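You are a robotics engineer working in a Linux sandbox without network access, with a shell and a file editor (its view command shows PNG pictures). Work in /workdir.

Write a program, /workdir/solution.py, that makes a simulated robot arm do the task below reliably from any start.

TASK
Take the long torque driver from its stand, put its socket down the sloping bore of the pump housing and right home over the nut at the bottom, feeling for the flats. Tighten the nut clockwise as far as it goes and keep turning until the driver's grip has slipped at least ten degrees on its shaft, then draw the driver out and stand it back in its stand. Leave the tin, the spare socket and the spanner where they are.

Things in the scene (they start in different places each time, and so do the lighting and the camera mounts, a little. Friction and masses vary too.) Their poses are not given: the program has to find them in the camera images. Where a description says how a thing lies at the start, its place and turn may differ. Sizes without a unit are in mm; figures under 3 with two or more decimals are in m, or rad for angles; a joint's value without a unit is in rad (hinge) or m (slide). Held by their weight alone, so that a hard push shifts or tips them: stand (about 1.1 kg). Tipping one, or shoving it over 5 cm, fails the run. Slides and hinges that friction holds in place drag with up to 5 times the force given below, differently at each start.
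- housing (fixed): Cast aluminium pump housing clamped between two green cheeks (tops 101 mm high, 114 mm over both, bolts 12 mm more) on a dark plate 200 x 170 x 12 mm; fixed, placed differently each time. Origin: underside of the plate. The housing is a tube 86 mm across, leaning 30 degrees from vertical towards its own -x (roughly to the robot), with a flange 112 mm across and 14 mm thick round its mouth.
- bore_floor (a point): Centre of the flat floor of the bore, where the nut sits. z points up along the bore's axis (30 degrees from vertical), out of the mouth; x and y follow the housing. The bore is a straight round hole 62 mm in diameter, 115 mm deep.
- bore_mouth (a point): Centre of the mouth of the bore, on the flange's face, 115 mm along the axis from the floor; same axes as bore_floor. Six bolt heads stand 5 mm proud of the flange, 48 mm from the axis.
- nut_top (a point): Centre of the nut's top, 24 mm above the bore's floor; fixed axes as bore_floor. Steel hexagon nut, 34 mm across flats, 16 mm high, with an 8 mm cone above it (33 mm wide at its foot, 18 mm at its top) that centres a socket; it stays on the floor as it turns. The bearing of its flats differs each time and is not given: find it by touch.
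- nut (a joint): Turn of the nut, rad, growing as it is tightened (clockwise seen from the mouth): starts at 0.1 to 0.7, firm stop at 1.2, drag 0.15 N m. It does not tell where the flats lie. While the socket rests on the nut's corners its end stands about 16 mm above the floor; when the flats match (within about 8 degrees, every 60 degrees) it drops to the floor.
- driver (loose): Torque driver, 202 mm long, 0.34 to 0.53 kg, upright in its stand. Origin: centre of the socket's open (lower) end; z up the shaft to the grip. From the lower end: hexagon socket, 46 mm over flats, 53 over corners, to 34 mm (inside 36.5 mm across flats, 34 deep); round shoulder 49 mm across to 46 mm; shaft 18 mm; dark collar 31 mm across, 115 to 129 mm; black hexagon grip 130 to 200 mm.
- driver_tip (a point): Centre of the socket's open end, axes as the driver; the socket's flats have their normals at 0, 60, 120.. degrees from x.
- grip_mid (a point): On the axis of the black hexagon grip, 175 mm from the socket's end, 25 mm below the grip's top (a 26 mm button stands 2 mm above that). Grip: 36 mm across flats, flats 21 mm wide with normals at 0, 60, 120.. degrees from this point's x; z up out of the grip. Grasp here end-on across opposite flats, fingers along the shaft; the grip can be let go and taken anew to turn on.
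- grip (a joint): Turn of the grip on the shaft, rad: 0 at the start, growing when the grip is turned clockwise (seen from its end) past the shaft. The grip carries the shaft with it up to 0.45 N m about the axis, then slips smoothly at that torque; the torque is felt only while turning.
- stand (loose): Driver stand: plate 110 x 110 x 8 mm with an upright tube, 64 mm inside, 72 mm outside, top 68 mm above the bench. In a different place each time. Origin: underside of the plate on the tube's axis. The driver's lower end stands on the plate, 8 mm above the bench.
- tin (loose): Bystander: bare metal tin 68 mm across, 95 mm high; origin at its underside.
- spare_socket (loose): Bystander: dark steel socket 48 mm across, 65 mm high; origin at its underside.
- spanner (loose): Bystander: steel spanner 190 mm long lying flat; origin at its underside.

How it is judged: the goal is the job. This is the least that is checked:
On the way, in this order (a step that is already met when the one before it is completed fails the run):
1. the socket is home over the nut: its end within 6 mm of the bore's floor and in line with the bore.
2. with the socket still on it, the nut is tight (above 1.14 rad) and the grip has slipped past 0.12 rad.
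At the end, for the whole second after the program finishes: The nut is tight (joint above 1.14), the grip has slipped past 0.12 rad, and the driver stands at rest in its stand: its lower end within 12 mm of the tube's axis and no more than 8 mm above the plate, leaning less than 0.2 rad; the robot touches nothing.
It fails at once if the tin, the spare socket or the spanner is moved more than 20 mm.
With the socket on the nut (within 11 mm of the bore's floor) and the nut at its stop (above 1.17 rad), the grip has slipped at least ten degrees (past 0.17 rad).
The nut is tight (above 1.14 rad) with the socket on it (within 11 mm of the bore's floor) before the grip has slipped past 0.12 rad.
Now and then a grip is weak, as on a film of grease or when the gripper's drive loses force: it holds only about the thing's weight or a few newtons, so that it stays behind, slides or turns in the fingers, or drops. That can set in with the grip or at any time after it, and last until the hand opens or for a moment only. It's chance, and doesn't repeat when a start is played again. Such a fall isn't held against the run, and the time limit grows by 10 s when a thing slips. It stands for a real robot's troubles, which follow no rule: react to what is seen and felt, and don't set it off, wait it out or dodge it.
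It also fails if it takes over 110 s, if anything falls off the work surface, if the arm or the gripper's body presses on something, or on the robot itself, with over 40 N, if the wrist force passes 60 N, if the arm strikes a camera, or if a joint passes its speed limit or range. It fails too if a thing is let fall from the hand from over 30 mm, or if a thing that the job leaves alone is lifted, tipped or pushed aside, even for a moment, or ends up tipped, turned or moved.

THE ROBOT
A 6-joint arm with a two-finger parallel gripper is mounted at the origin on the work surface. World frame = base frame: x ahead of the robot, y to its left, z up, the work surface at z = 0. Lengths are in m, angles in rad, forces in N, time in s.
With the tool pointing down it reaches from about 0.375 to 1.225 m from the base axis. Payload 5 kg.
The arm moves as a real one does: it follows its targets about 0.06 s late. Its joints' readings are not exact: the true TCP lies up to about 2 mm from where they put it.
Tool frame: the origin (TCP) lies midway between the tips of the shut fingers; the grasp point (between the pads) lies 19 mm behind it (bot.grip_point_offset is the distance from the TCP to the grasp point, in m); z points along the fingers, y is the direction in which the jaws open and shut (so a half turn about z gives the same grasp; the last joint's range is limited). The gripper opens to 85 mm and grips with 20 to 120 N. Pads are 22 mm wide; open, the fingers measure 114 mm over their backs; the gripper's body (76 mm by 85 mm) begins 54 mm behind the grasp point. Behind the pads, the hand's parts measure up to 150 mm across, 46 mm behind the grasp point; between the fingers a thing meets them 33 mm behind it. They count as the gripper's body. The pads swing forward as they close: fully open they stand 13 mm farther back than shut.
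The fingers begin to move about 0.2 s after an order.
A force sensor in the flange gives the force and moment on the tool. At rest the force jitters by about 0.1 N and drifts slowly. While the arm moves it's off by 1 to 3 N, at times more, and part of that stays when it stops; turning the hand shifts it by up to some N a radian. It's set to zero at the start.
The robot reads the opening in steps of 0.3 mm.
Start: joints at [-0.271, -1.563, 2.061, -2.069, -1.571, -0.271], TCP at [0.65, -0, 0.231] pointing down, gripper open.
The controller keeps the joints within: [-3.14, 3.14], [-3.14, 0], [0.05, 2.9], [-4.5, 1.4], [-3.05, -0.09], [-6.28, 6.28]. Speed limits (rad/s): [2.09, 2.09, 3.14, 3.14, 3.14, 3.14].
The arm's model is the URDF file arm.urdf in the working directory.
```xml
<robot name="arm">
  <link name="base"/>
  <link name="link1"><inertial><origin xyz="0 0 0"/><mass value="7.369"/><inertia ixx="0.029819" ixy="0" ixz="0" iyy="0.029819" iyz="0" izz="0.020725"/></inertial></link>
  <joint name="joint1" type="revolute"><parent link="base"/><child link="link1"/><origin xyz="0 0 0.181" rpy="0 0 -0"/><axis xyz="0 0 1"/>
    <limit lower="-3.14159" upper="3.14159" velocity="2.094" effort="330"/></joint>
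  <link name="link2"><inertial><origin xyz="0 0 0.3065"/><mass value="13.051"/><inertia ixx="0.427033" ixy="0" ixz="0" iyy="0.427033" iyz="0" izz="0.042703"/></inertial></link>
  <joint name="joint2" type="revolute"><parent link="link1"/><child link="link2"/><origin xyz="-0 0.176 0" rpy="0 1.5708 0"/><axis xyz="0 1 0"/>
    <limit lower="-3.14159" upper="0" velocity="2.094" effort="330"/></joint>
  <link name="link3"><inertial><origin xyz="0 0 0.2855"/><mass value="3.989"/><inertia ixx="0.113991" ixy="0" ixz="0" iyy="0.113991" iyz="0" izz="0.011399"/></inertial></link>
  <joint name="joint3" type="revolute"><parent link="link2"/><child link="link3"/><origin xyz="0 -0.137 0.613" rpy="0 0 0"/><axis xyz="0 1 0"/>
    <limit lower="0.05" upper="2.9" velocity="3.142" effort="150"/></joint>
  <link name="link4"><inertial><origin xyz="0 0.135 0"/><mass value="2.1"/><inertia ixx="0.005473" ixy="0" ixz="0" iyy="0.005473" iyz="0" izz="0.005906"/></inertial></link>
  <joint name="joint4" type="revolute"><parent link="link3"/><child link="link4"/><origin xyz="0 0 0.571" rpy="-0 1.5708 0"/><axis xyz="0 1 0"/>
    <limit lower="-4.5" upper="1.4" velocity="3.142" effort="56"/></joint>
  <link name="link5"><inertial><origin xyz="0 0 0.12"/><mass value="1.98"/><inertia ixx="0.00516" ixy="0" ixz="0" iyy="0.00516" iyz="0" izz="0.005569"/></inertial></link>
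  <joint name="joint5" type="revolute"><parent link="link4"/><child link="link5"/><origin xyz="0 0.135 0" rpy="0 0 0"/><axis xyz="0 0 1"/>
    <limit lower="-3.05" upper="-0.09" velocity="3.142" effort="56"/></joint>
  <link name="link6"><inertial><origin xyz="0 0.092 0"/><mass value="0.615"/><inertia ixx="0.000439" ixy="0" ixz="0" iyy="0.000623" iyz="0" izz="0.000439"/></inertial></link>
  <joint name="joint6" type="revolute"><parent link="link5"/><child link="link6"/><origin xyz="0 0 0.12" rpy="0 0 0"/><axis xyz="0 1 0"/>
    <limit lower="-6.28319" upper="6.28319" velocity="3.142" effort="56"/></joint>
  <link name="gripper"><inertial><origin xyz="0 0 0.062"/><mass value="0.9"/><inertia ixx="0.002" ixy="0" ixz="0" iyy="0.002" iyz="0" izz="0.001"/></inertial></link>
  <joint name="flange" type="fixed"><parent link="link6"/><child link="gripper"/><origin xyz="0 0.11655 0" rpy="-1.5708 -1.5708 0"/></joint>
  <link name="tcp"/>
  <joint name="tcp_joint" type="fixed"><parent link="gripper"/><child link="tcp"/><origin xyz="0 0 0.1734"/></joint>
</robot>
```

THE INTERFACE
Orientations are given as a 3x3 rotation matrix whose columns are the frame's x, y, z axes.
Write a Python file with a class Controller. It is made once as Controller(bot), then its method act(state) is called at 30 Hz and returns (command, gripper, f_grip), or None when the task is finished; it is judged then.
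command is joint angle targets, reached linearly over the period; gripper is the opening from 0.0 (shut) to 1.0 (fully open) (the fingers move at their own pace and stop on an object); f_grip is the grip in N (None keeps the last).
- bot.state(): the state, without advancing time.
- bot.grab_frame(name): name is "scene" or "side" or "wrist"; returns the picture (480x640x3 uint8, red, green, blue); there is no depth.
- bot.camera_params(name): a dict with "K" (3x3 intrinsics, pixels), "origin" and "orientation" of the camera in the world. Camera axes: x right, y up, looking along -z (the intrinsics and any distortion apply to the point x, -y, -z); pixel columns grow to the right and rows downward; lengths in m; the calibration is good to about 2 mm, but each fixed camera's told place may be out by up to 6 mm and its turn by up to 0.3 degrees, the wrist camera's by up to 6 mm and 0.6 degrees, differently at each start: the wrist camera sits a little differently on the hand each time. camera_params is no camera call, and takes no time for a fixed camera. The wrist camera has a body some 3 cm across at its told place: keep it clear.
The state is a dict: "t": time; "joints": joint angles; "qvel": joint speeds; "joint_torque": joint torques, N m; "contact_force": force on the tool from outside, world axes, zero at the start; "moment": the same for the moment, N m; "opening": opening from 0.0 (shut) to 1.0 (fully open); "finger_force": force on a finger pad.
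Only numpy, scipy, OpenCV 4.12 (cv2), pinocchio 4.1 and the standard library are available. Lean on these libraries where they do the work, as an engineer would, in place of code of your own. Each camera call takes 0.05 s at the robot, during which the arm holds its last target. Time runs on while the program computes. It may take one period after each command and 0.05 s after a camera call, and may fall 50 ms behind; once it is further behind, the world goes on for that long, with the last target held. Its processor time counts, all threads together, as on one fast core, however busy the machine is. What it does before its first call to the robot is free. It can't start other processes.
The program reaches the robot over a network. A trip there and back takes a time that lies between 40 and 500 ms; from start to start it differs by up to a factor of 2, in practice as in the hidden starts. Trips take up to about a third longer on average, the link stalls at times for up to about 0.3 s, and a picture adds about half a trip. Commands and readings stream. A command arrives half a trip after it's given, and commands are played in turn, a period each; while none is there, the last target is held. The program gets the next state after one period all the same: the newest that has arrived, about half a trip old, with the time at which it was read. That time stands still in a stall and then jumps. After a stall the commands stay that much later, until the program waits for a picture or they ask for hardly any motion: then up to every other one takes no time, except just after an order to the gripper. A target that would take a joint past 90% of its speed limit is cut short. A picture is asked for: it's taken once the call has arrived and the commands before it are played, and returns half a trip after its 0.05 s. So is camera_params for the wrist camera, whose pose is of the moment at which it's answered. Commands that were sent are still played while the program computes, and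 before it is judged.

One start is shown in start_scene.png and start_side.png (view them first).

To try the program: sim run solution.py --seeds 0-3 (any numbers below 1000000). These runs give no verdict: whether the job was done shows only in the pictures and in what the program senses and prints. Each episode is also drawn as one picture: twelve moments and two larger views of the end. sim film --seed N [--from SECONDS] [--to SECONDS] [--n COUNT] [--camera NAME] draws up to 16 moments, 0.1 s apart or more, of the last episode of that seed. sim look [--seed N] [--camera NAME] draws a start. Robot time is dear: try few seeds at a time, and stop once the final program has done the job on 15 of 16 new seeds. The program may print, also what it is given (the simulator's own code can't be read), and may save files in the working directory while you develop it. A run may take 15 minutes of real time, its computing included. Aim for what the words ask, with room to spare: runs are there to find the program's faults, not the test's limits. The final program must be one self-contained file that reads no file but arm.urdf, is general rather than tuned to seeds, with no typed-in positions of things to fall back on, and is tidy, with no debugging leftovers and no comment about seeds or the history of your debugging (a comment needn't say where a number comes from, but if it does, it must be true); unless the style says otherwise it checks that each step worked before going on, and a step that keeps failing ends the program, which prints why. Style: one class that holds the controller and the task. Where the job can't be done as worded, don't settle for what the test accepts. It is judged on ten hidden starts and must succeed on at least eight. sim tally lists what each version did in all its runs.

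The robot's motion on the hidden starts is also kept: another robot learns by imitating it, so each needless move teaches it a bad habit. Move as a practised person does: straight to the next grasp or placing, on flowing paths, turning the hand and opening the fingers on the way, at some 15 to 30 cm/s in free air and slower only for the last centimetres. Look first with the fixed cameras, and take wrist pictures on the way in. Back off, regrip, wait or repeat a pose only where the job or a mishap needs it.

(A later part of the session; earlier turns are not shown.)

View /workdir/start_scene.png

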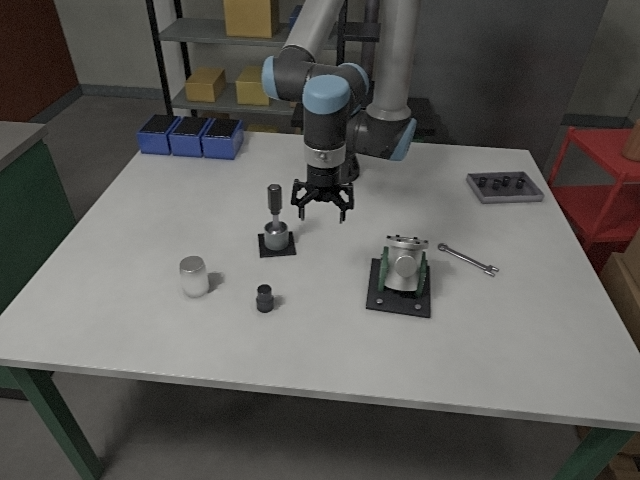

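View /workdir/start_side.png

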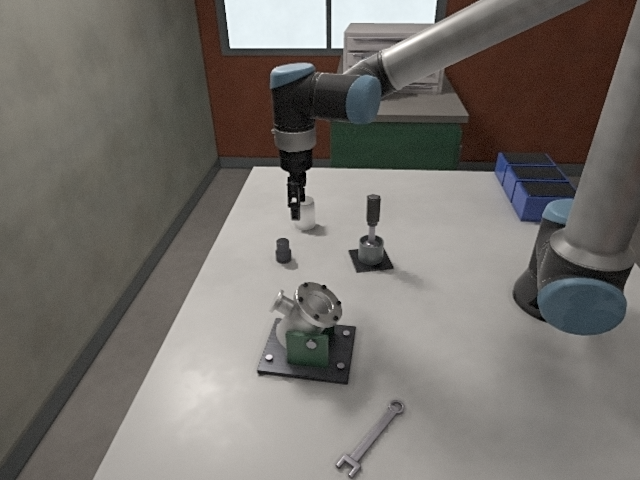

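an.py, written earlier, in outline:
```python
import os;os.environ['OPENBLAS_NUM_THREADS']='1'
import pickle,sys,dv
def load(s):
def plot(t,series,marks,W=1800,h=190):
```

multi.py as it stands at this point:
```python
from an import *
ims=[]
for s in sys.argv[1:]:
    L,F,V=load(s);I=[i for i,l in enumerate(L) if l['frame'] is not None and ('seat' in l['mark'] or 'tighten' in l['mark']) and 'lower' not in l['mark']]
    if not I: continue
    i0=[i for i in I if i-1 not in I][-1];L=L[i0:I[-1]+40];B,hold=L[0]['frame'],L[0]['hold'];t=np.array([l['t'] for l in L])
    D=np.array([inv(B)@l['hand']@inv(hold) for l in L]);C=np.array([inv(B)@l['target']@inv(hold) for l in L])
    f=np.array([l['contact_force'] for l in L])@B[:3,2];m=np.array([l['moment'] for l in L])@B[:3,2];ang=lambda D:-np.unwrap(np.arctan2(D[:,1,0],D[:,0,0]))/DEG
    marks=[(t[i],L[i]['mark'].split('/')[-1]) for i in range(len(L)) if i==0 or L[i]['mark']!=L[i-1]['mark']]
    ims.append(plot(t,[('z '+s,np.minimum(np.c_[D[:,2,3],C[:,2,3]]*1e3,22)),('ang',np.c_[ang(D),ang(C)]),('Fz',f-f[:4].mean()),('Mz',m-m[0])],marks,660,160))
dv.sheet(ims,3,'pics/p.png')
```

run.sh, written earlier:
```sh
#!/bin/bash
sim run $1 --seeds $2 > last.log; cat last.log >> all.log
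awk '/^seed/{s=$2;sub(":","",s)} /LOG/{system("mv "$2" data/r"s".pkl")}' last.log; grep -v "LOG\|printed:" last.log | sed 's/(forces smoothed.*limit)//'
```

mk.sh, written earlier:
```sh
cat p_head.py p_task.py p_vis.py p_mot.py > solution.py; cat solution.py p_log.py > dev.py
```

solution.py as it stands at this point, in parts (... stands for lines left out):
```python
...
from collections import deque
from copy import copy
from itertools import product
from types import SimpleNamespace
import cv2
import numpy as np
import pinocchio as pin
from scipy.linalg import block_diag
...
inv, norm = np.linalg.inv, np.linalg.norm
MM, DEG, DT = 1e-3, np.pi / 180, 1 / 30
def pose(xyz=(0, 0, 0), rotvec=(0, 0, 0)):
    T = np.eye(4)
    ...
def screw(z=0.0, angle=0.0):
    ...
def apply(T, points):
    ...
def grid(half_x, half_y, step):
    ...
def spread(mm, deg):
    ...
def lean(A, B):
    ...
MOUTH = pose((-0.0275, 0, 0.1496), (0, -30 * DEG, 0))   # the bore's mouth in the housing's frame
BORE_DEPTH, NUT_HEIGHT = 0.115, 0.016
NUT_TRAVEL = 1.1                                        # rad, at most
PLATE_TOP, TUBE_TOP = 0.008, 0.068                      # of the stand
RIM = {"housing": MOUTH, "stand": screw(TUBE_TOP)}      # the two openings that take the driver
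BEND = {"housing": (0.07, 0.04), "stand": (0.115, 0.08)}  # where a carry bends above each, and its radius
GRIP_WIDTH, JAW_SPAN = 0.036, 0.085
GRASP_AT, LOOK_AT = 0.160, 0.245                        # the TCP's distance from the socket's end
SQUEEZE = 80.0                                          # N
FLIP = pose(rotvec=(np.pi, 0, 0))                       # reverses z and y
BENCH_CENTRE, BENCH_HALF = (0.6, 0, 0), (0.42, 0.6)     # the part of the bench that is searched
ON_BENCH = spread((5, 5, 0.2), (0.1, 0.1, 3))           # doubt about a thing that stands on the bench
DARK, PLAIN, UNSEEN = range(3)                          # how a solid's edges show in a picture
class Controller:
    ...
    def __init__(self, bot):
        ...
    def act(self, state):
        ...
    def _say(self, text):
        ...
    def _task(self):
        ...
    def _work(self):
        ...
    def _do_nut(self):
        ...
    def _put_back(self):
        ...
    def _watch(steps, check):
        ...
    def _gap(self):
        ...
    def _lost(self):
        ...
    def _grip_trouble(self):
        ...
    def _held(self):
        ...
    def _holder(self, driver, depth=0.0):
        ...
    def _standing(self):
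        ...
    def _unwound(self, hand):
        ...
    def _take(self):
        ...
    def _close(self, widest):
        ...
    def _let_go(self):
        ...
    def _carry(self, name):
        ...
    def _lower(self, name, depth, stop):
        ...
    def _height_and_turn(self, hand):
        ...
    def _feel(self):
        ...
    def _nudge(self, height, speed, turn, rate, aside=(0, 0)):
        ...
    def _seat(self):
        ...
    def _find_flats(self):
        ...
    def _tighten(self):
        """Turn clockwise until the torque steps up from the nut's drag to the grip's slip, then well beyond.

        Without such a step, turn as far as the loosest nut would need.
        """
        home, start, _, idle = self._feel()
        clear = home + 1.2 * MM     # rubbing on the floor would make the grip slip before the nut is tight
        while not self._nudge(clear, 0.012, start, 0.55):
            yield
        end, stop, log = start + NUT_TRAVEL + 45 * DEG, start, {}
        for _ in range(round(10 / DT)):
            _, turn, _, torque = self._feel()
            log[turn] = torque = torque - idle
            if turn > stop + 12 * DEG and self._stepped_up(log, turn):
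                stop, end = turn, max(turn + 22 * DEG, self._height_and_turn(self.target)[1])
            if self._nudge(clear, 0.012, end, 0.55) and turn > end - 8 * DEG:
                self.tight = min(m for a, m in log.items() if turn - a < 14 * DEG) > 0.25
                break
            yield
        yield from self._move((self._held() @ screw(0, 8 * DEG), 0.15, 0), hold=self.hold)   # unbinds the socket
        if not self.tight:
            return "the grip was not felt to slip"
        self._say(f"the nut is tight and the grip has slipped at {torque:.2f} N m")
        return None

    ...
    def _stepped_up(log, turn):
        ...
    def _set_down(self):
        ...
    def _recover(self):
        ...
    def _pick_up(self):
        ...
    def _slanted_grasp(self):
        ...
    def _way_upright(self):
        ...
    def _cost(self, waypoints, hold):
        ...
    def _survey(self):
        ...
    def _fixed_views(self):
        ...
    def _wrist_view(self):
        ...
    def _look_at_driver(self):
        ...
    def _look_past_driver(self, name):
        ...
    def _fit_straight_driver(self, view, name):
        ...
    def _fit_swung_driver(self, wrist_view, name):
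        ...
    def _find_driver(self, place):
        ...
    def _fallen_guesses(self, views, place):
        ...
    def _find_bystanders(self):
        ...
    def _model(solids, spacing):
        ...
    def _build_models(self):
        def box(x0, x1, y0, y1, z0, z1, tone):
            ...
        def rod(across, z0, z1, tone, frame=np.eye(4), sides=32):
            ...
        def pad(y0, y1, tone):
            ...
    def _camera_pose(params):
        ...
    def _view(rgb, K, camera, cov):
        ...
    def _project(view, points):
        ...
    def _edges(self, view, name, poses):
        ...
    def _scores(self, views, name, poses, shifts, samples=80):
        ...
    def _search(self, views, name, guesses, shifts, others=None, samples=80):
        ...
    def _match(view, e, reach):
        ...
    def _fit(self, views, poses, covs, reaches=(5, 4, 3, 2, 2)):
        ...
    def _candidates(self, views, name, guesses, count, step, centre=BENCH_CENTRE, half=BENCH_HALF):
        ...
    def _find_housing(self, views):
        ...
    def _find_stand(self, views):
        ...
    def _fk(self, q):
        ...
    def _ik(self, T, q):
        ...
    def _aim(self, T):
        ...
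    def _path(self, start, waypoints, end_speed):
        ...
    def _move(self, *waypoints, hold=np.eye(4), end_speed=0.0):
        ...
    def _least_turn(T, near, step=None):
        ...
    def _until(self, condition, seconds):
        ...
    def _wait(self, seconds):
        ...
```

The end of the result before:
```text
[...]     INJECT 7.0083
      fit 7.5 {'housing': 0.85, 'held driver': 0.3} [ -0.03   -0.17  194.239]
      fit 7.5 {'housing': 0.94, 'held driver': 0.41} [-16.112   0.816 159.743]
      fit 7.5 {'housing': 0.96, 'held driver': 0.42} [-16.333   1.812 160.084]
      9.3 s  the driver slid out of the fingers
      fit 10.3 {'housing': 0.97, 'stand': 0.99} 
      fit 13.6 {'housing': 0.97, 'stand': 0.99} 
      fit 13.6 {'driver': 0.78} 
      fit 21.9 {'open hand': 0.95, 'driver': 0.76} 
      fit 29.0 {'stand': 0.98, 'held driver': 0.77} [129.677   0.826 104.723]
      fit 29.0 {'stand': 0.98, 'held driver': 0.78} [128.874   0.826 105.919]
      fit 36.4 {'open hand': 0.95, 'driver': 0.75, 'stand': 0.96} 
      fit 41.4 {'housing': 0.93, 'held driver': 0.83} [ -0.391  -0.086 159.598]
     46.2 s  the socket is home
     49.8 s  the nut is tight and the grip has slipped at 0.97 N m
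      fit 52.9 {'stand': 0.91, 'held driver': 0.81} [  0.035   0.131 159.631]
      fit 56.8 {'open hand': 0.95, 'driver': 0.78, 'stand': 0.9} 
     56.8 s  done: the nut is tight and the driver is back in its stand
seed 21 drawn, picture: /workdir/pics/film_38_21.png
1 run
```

```bash
cd /workdir; cat >> inj.sh <<'E'
(cat dev.py; cat <<F
_L=Controller
class Controller(_L):
    al=0.;done=False
    def _aim(s,T):
        if not s.done and s.hold is not None:
            if s.opening>0: s.al=min(1,s.al+.06)
            elif s._held()[2,3]>.12:
                s.al=max(0,s.al-.05);s.done=s.al==0
        super()._aim(T@screw(-.019-.009*s.al)@pose(rotvec=(0,-s.al*20*DEG,0))@screw(.019));s.target=T
F
) > swing.py
E
. ./inj.sh; ./run.sh swing.py 22
cat > t8.py <<'E'
from an import *
import solution as S,glob,itertools
P=[load(f[6:-4])[1][0]['poses'] for f in glob.glob('data/r[0-9]*.pkl')]
A=np.array([[*p['housing'][:2,3],np.arctan2(p['housing'][1,0],p['housing'][0,0])/DEG,*p['stand'][:2,3]] for p in P]);print(A.min(0),A.max(0))
bot=SimpleNamespace(state=lambda:dict(t=0,joints=[-0.271,-1.563,2.061,-2.069,-1.571,-0.271]));k=S.Controller(bot);q0=k.q;bad=0;n=0;Q=[]
for hx,hy,ya,(sx,sy) in itertools.product((.45,.48,.75),(0,.25),(-30,0,40),((.35,-.15),(.62,-.4))):
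    k.poses=dict(housing=pose((hx,hy,0),(0,0,ya*DEG)),stand=pose((sx,sy,0)));k.hold=screw(.16)@FLIP;k.q=q0;k.target=k._fk(q0);n+=1
    try:
        list(k._move((k.poses['stand']@screw(.008)@k.hold,.3,0)))
        for _ in k._carry('housing'):Q.append(k.q)
    except RuntimeError:print('bad',hx,hy,ya,sx,sy)
print(n,np.min(Q,0),np.max(Q,0))
E
python3 t8.py
```

View /workdir/pics/film_38_21.png

```text
seed 22: ran (39.73 s, 0.85 s of it while the program computed)
  peaks : {'wrist_N': 14.3, 'joint_speed': 0.3}
      fit 0.0 {'housing': 0.97, 'stand': 0.97, 'driver': 0.96} 
      fit 2.9 {'open hand': 0.96, 'driver': 0.84, 'stand': 0.89} 
      fit 7.6 {'housing': 0.76, 'held driver': 0.41} [  0.84    0.212 167.212]
      fit 7.6 {'housing': 0.96, 'held driver': 0.81} [ 58.751   0.052 159.106]
      fit 7.6 {'housing': 0.96, 'held driver': 0.82} [ 60.572   1.052 158.739]
      7.6 s  the driver has shifted in the fingers: standing it in its stand to take it anew
      fit 11.4 {'stand': 0.98, 'held driver': 0.84} [ 63.484   0.36  157.676]
      fit 11.4 {'stand': 0.97, 'held driver': 0.88} [ 63.521   0.487 157.547]
      fit 17.6 {'open hand': 0.96, 'driver': 0.74, 'stand': 0.99} 
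      fit 22.2 {'housing': 0.92, 'held driver': 0.8} [  0.197  -0.132 159.805]
     27.5 s  the socket is home
     30.9 s  the nut is tight and the grip has slipped at 0.67 N m
      fit 33.8 {'stand': 0.88, 'held driver': 0.8} [  0.223  -0.004 159.329]
      fit 37.8 {'open hand': 0.96, 'driver': 0.89, 'stand': 0.9} 
     37.8 s  done: the nut is tight and the driver is back in its stand
seed 22 drawn, picture: /workdir/pics/film_39_22.png
1 run
[  0.5    0.01 -10.74   0.37  -0.37] [ 0.68  0.23 26.54  0.6  -0.12]
bad 0.45 0 0 0.35 -0.15
bad 0.45 0 0 0.62 -0.4
36 [-1.52 -2.92  1.81 -2.59 -2.05 -1.51] [ 0.67 -1.36  2.55 -1.08 -1.06  0.62]
```

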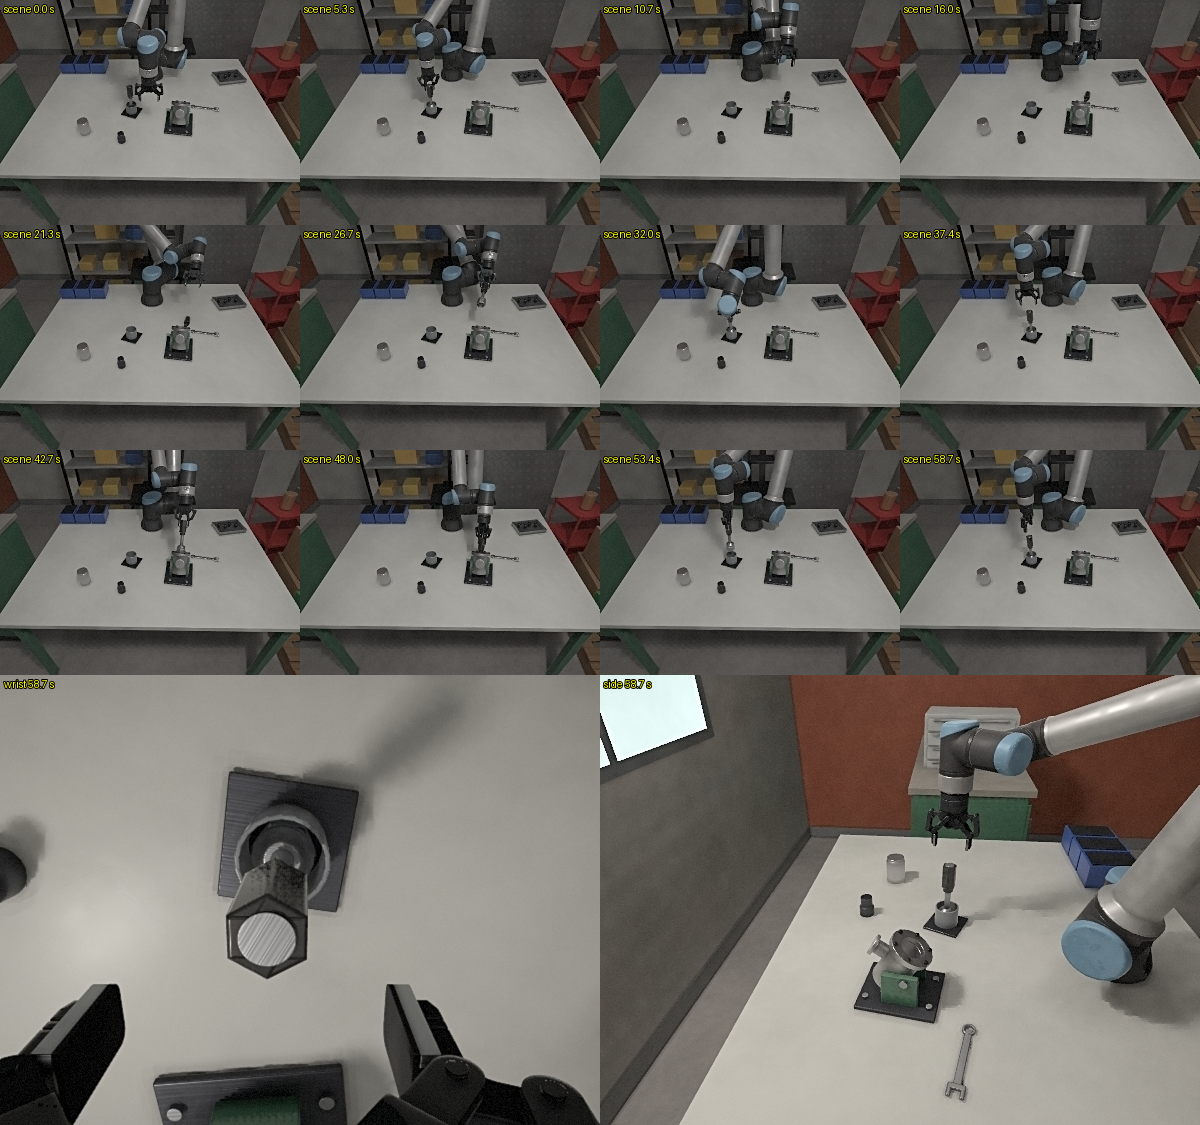

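```bash
cd /workdir; python3 - <<'E'
s=open('p_task.py').read()
s=s.replace('''        self._say(f"the nut is tight and the grip has slipped at {torque:.2f} N m")
''','''        if stop > start:
            self._say(f"the nut stopped, then the grip slipped {(end - stop) / DEG:.0f} degrees at {torque:.2f} N m")
        else:
            self._say(f"no stop was felt: turned past the nut's whole travel at {torque:.2f} N m")
''')
open('p_task.py','w').write(s)
E
sh mk.sh; ./run.sh dev.py 100-107 | grep -v "fit \|drawn"; python3 multi.py 100 101 102 103 104 105; sed -n 68,410p solution.py
```

View /workdir/pics/p.png

```text
seed 100: ran (27.04 s, 0.43 s of it while the program computed)
  peaks : {'wrist_N': 16.66, 'joint_speed': 0.31}
      flats [17.132  0.001  6.316  0.003] [16.337 34.833  2.52   0.017] 43
     15.1 s  the socket is home
     18.1 s  the nut stopped, then the grip slipped 22 degrees at 1.02 N m
     25.2 s  done: the nut is tight and the driver is back in its stand
seed 101: ran (25.08 s, 0.33 s of it while the program computed)
  peaks : {'wrist_N': 30.8, 'joint_speed': 0.32}
     12.8 s  the socket is home
     16.5 s  the nut stopped, then the grip slipped 22 degrees at 1.16 N m
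     23.2 s  done: the nut is tight and the driver is back in its stand
seed 102: ran (25.92 s, 0.33 s of it while the program computed)
  peaks : {'wrist_N': 20.16, 'joint_speed': 0.35}
     12.4 s  the socket is home
     15.5 s  the nut stopped, then the grip slipped 22 degrees at 0.64 N m
     24.0 s  done: the nut is tight and the driver is back in its stand
seed 103: ran (30.75 s, 0.29 s of it while the program computed)
  peaks : {'wrist_N': 17.62, 'joint_speed': 0.24}
      flats [16.152  0.005  8.054 -0.025] [15.56  38.471  3.405 -0.006] 46
     17.9 s  the socket is home
     20.8 s  the nut stopped, then the grip slipped 22 degrees at 1.07 N m
     28.5 s  done: the nut is tight and the driver is back in its stand
seed 104: ran (28.03 s, 0.28 s of it while the program computed)
  peaks : {'wrist_N': 24.49, 'joint_speed': 0.39}
      flats [17.715 -0.006  6.674 -0.002] [17.031 12.293  2.27   0.018] 20
     15.2 s  the socket is home
     18.4 s  the nut stopped, then the grip slipped 22 degrees at 1.02 N m
     25.9 s  done: the nut is tight and the driver is back in its stand
seed 105: ran (28.39 s, 0.27 s of it while the program computed)
  peaks : {'wrist_N': 25.42, 'joint_speed': 0.29}
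      flats [17.201  0.005  7.446  0.011] [16.474 38.469  2.161  0.09 ] 46
     16.3 s  the socket is home
     18.8 s  the nut stopped, then the grip slipped 22 degrees at 0.69 N m
     26.4 s  done: the nut is tight and the driver is back in its stand
seed 106: ran (25.31 s, 0.28 s of it while the program computed)
  peaks : {'wrist_N': 28.05, 'joint_speed': 0.27}
     12.6 s  the socket is home
     16.1 s  the nut stopped, then the grip slipped 22 degrees at 0.93 N m
     23.3 s  done: the nut is tight and the driver is back in its stand
seed 107: ran (27.15 s, 0.3 s of it while the program computed)
  peaks : {'wrist_N': 23.2, 'joint_speed': 0.3}
      flats [16.876  0.005  9.58  -0.001] [16.262 27.442  0.281  0.019] 35
     14.8 s  the socket is home
     18.1 s  the nut stopped, then the grip slipped 22 degrees at 1.22 N m
     25.2 s  done: the nut is tight and the driver is back in its stand
8 run
class Controller:
    """Steps that can go wrong return a sentence that says what did, and None if all went well."""

    def __init__(self, bot):
        self.bot = bot
        self.arm = pin.buildModelFromUrdf("arm.urdf")
        self.arm_data, self.tcp = self.arm.createData(), self.arm.getFrameId("tcp")
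        self.models = self._build_models()
        self.state = bot.state()
        self.q = np.array(self.state["joints"])
        self.target = self._fk(self.q)      # commanded pose of the hand
        self.opening = 1.0                  # commanded opening
        self.wrenches = deque(maxlen=10)    # the latest readings of force and moment
        self.frame = self.zero = None       # frame and zero load for working by touch
        self.first_views = {}               # what the fixed cameras saw at the start
        self.wrist = None                   # the wrist camera: intrinsics, mount and doubt about the mount
        self.poses = {}                     # of the housing, the stand and the driver
        self.hold = None                    # pose of the hand in the held driver's frame
        self.caution = 0.0                  # how much sooner to slow down before a touch
        self.tight = False
        self.task = self._task()

    def act(self, state):
        if state["t"] != self.state["t"]:
            self.wrenches.append((state["contact_force"], state["moment"]))
        self.state = state
        try:
            next(self.task)
        except StopIteration:
            return None
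        except RuntimeError as reason:
            self._say(f"giving up: {reason}")
            return None
        return self.q, self.opening, SQUEEZE

    def _say(self, text):
        print(f"{self.state['t']:5.1f} s  {text}")

    # ------------------------------------------------------------------ the task

    def _task(self):
        self._survey()
        for _ in range(6):
            if self._holder(self.poses["driver"]) or lean(self.poses["driver"], np.eye(4)) < 25 * DEG:
                trouble = (yield from self._take()) or (yield from self._work())
            else:
                trouble = (yield from self._pick_up()) or (yield from self._put_back())
            if not trouble and self.tight:
                self._say("done: the nut is tight and the driver is back in its stand")
                return
            if trouble:
                self._say(trouble)
                yield from self._recover()
        raise RuntimeError("too many mishaps")

    def _work(self):
        """With the driver in hand, do what is left of the job."""
        if not self.tight:
            trouble = yield from self._watch(self._do_nut(), self._grip_trouble)
            if trouble and (self._lost() or self._holder(self._held(), 0.04)):
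                return trouble
            if trouble:
                self._say(f"{trouble}: standing it in its stand to take it anew")
        return (yield from self._put_back())

    def _do_nut(self):
        yield from self._carry("housing")
        return ((yield from self._look_past_driver("housing")) or (yield from self._seat())
                or (yield from self._tighten()))

    def _put_back(self):
        trouble = yield from self._watch(self._set_down(), self._lost)
        if trouble:
            return trouble
        yield from self._let_go()
        if not self.tight:
            return None
        trouble = yield from self._look_at_driver()
        return trouble or (None if self._standing() else "the driver does not stand upright in its stand")

    @staticmethod
    def _watch(steps, check):
        """Run steps until they end or the check reports trouble."""
        while not (trouble := check()):
            try:
                next(steps)
            except StopIteration as end:
                return end.value
            yield
        return trouble

    def _gap(self):
        return self.state["opening"] * JAW_SPAN

    def _lost(self):
        return "the driver slid out of the fingers" if self._gap() < GRIP_WIDTH - 6 * MM else None

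    def _grip_trouble(self):
        if self._gap() > GRIP_WIDTH + 1.6 * MM:
            return "the driver turned in the fingers"
        return self._lost() or ("the grip is weak" if self.state["finger_force"] < SQUEEZE / 4 else None)

    def _held(self):
        """The commanded pose of the held driver."""
        return self.target @ inv(self.hold)

    def _holder(self, driver, depth=0.0):
        """The name of the thing whose opening the socket is in, at least so deep, or None."""
        for name, rim in RIM.items():
            rim = self.poses[name] @ rim
            tip = apply(inv(rim), driver[:3, 3])
            if norm(tip[:2]) < 0.025 and tip[2] < -depth and lean(rim, driver) < 30 * DEG:
                return name
        return None

    def _standing(self):
        driver = self.poses["driver"]
        return self._holder(driver, 0.054) == "stand" and lean(driver, self.poses["stand"]) < 0.1

    def _unwound(self, hand):
        """A pose of the hand turned as the hand now is, less what the last joint is wound up too far."""
        excess = self.q[5] - np.clip(self.q[5], -2.5, 1.5)
        return self._least_turn(hand, self.target) @ screw(0, -np.clip(excess, -2.2, 2.2))

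    def _take(self):
        """Look at the driver from in front of its grip, then grasp it end-on across two flats."""
        look = self._unwound(self.poses["driver"] @ screw(LOOK_AT) @ FLIP)
        way = [(look, 0.28, 0)]
        if self.caution and norm((inv(look) @ self.target)[:2, 3]) > 0.06:
            way.insert(0, (look @ screw(-0.06), 0.28, 0.05))
        yield from self._move(*way)
        trouble = yield from self._look_at_driver()
        if trouble:
            return trouble
        grasp = self._least_turn(self.poses["driver"] @ screw(GRASP_AT, 30 * DEG) @ FLIP, self.target, 60 * DEG)
        self.opening, self.hold = 0.65, screw(GRASP_AT) @ FLIP
        if self._standing():
            self.caution = 0.0
        yield from self._move((grasp @ screw(-0.04), 0.22, 0.025), (grasp, 0.12, 0))
        return (yield from self._close(GRIP_WIDTH + 1.4 * MM))

    def _close(self, widest):
        self.opening = 0.0
        firm = yield from self._until(lambda: self._gap() < widest and self.state["finger_force"] > SQUEEZE / 2, 2.2)
        return None if firm and not self._lost() else "the fingers got no firm hold"

    def _let_go(self):
        self.opening = 1.0
        if not (yield from self._until(lambda: self.state["opening"] > 0.55, 3.0)):
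            raise RuntimeError("the hand does not open")
        back = self.target @ screw(GRASP_AT - LOOK_AT)
        way = [(back, 0.2, 0.04)]
        if lean(self.hold, FLIP) > 10 * DEG and self._holder(self._held()):
            front = self._least_turn(self._held() @ screw(LOOK_AT) @ FLIP, back)
            way += [(screw(0.04) @ back, 0.25, 0.03), (front, 0.25, 0)]
        yield from self._move(*way)

    def _carry(self, name):
        """Draw the driver out of where it is and bring the socket before the opening of the named thing."""
        driver, way = self._held(), []
        source = self._holder(driver, -0.05)
        if source:
            rim = self._least_turn(self.poses[source] @ RIM[source], driver)
            height = (inv(rim) @ driver)[2, 3]
            if height < -0.025:
                way += [(rim @ screw(height + 0.02), 0.07, 0.01), (rim, 0.16, 0)]
            if source != name:
                way += [(rim @ screw(BEND[source][0]), 0.28, BEND[source][1])]
        goal = self._least_turn(self.poses[name] @ RIM[name], driver)
        if norm((inv(goal) @ driver)[:2, 3]) > 0.025:
            if not source and driver[2, 3] < 0.17:
                way += [(screw(0.02) @ driver, 0.07, 0), (screw(0.21 - driver[2, 3]) @ driver, 0.22, 0.03)]
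            way += [(goal @ screw(BEND[name][0]), 0.28, BEND[name][1])]
        yield from self._move(*way, (goal @ screw(0.04), 0.2, 0), hold=self.hold)

    def _lower(self, name, depth, stop):
        """Put the socket down an opening of this depth, to a height above its floor, and start to feel."""
        floor = self._least_turn(self.poses[name] @ RIM[name] @ screw(-depth), self._held())
        stop += self.caution
        yield from self._move((floor @ screw(depth + 0.015), 0.14, 0.01), (floor @ screw(stop + 0.01), 0.11, 0),
                              (floor @ screw(stop), 0.03, 0), hold=self.hold, end_speed=0.008)
        self.frame, self.zero = floor, np.median(self.wrenches, axis=0)

    def _height_and_turn(self, hand):
        T = inv(self.frame) @ hand @ inv(self.hold)
        return T[2, 3], (np.arctan2(-T[1, 0], T[0, 0]) + 1) % (2 * np.pi) - 1

    def _feel(self):
        """The socket's measured height above the floor and clockwise turn, and the thrust and torque on it."""
        thrust, torque = (np.mean(list(self.wrenches)[-2:], axis=0) - self.zero) @ self.frame[:3, 2]
        return *self._height_and_turn(self._fk(self.state["joints"])), thrust, torque

    def _nudge(self, height, speed, turn, rate, aside=(0, 0)):
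        """Take one period's step towards a height and a turn.  True once they are commanded."""
        now = np.array(self._height_and_turn(self.target))
        left, limit = (height, turn) - now, np.array([speed, rate]) * DT
        new = now + np.clip(left, -limit, limit)
        self._aim(self.frame @ pose((*aside, new[0]), (0, 0, -new[1])) @ self.hold)
        return (abs(left) <= limit).all()

    def _seat(self):
        """Push the socket home, feeling for the flats if it lands on the nut's corners.

        Readings come late, so near a touch the command leads the measured height by no more than
        the touch can give: the nut's corners give more than the floor does.
        """
        yield from self._lower("housing", BORE_DEPTH, NUT_HEIGHT + 4 * MM)
        corners, doubt = NUT_HEIGHT + 1.6 * MM + self.caution, 2 * self.caution
        turn, deadline = 0.0, self.state["t"] + 25
        while self.state["t"] < deadline:
            height, felt_turn, thrust, torque = self._feel()
            low, entered = height < 4 * MM + self.caution, height < corners - 1.6 * MM - doubt
            settled = abs(felt_turn - turn) < DEG
            if height < -4 * MM - self.caution:
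                return "the driver slides in the fingers"
            if settled and abs(torque) > 0.2 + 0.01 * max(thrust, 0):
                turn -= np.sign(torque) * 4 * DEG
            elif low and thrust > 5 + 30 * abs(torque):
                self._say("the socket is home")
                return None
            elif settled and not low and thrust > (14 if entered else 6):
                corners, doubt = (corners, doubt) if entered else (height, 0.0)
                turn = yield from self._find_flats()
                if turn is None:
                    break
                continue
            if low or (entered and thrust < 3.5 and abs(torque) < 0.2):
                self._nudge(min(corners - NUT_HEIGHT + 1.1 * MM, height - 0.45 * MM), 0.018, turn, 0.3)
            else:
                self._nudge(min(corners - 1.5 * MM, height - MM), 0.008, turn, 0.3)
            yield
        return "the socket did not go home"

    def _find_flats(self):
        """Turn under light pressure until the socket enters.  Returns the turn at which it runs free, or None."""
        top, start, thrust, _ = self._feel()
        press, phase = top + (thrust - 18) * 0.045 * MM, 0.0
        while True:
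            height, turn, thrust, torque = self._feel()
            sunk = height < top - 2.2 * MM
            if torque > 0.1 + 0.016 * max(thrust, 5) or (sunk and torque > 0.15):
                height, turn = self._height_and_turn(self.target)
                while not self._nudge(height, 0.004, turn - 9 * DEG, 0.33):
                    yield
                return turn - 9 * DEG
            if thrust < 4 or sunk:
                return turn + (8 * DEG if turn > start + DEG else 0)
            if turn > 160 * DEG:
                return None
            if turn > start + DEG:
                press += (thrust - 16) * 0.04 * MM * DT
            # No drop in a sixth of a turn: the socket may be off centre, so work it round in small circles.
            phase, radius = phase + 12 * DT, 1.5 * MM * np.clip((turn - 55 * DEG) / (8 * DEG), 0, 1)
            self._nudge(press, 0.008, 165 * DEG, 0.33, (radius * np.cos(phase), radius * np.sin(phase)))
            yield

    def _tighten(self):
        """Turn clockwise until the torque steps up from the nut's drag to the grip's slip, then well beyond.

        Without such a step, turn as far as the loosest nut would need.
        """
        home, start, _, idle = self._feel()
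        clear = home + 1.2 * MM     # rubbing on the floor would make the grip slip before the nut is tight
        while not self._nudge(clear, 0.012, start, 0.55):
            yield
        end, stop, log = start + NUT_TRAVEL + 45 * DEG, start, {}
        for _ in range(round(10 / DT)):
            _, turn, _, torque = self._feel()
            log[turn] = torque = torque - idle
            if turn > stop + 12 * DEG and self._stepped_up(log, turn):
                stop, end = turn, max(turn + 22 * DEG, self._height_and_turn(self.target)[1])
            if self._nudge(clear, 0.012, end, 0.55) and turn > end - 8 * DEG:
                self.tight = min(m for a, m in log.items() if turn - a < 14 * DEG) > 0.25
                break
            yield
        yield from self._move((self._held() @ screw(0, 8 * DEG), 0.15, 0), hold=self.hold)   # unbinds the socket
        if not self.tight:
            return "the grip was not felt to slip"
        if stop > start:
            self._say(f"the nut stopped, then the grip slipped {(end - stop) / DEG:.0f} degrees at {torque:.2f} N m")
        else:
            self._say(f"no stop was felt: turned past the nut's whole travel at {torque:.2f} N m")
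        return None

    @staticmethod
    def _stepped_up(log, turn):
        """Whether the torque, logged by turn, has just risen from one steady level to a higher one."""
        before = [m for a, m in log.items() if 7 * DEG < turn - a < 14 * DEG]
        after = [m for a, m in log.items() if turn - a < 4 * DEG]
        if min(len(before), len(after)) < 3 or min(before) < 0.12 or min(after) < 0.35:
            return False
        return np.mean(after) - np.mean(before) > 0.03 + np.ptp(before)

    def _set_down(self):
        for _ in range(3):
            yield from self._carry("stand")
            if not (yield from self._look_past_driver("stand")):
                break
        yield from self._lower("stand", TUBE_TOP - PLATE_TOP, 2 * MM)
        for _ in range(round(10 / DT)):
            height, _, thrust, _ = self._feel()
            if thrust > 3:
                self.poses["driver"] = self.frame
                while not self._nudge(height + 0.2 * MM, 0.01, 0, 0.3):
                    yield
                return None
            self._nudge(min(self.caution - 0.2 * MM, height - 0.6 * MM), 0.008, 0, 0.3)
            yield
        return "the stand's plate was not felt"

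    # ------------------------------------------------------------------ mishaps

    def _recover(self):
        """Leave the driver where it has come to rest and find it again."""
        self.caution = 2 * MM
        if self.opening == 0 and not self._lost():
            yield from self._let_go()
        self.opening = 1.0
        yield from self._until(lambda: self.state["opening"] > 0.6, 2.0)
        here = (self.target @ screw(LOOK_AT))[:3, 3]
        stand, housing = (self.poses[name][:3, 3] for name in ("stand", "housing"))
        if (yield from self._find_driver(None)):
            return
        for place in (here, (stand + housing) / 2, stand):
            lookout = self._unwound(pose((*place[:2], 0.42)) @ FLIP)
            yield from self._move((screw(0.03) @ self.target, 0.25, 0.03), (lookout, 0.25, 0))
            if (yield from self._find_driver(place * (1, 1, 0))):
                return
        raise RuntimeError("the driver cannot be found")

    def _pick_up(self):
        """Grasp the fallen driver's grip from above at a slant, and swing it upright over the stand."""
        grasp = self._slanted_grasp()
        look = screw(0.04) @ grasp @ screw(-0.08)
        high = screw(max(self.target[2, 3], 0.27) - look[2, 3]) @ look
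        yield from self._move((high, 0.28, 0.06), (look, 0.22, 0))
        trouble = yield from self._look_at_driver()
        if trouble:
            return trouble
        grasp = self._slanted_grasp()
        self.opening = 0.72
        yield from self._move((grasp @ screw(-0.055), 0.18, 0.02), (grasp, 0.08, 0))
        self.hold = inv(self._least_turn(self.poses["driver"] @ FLIP, grasp) @ FLIP) @ grasp
```

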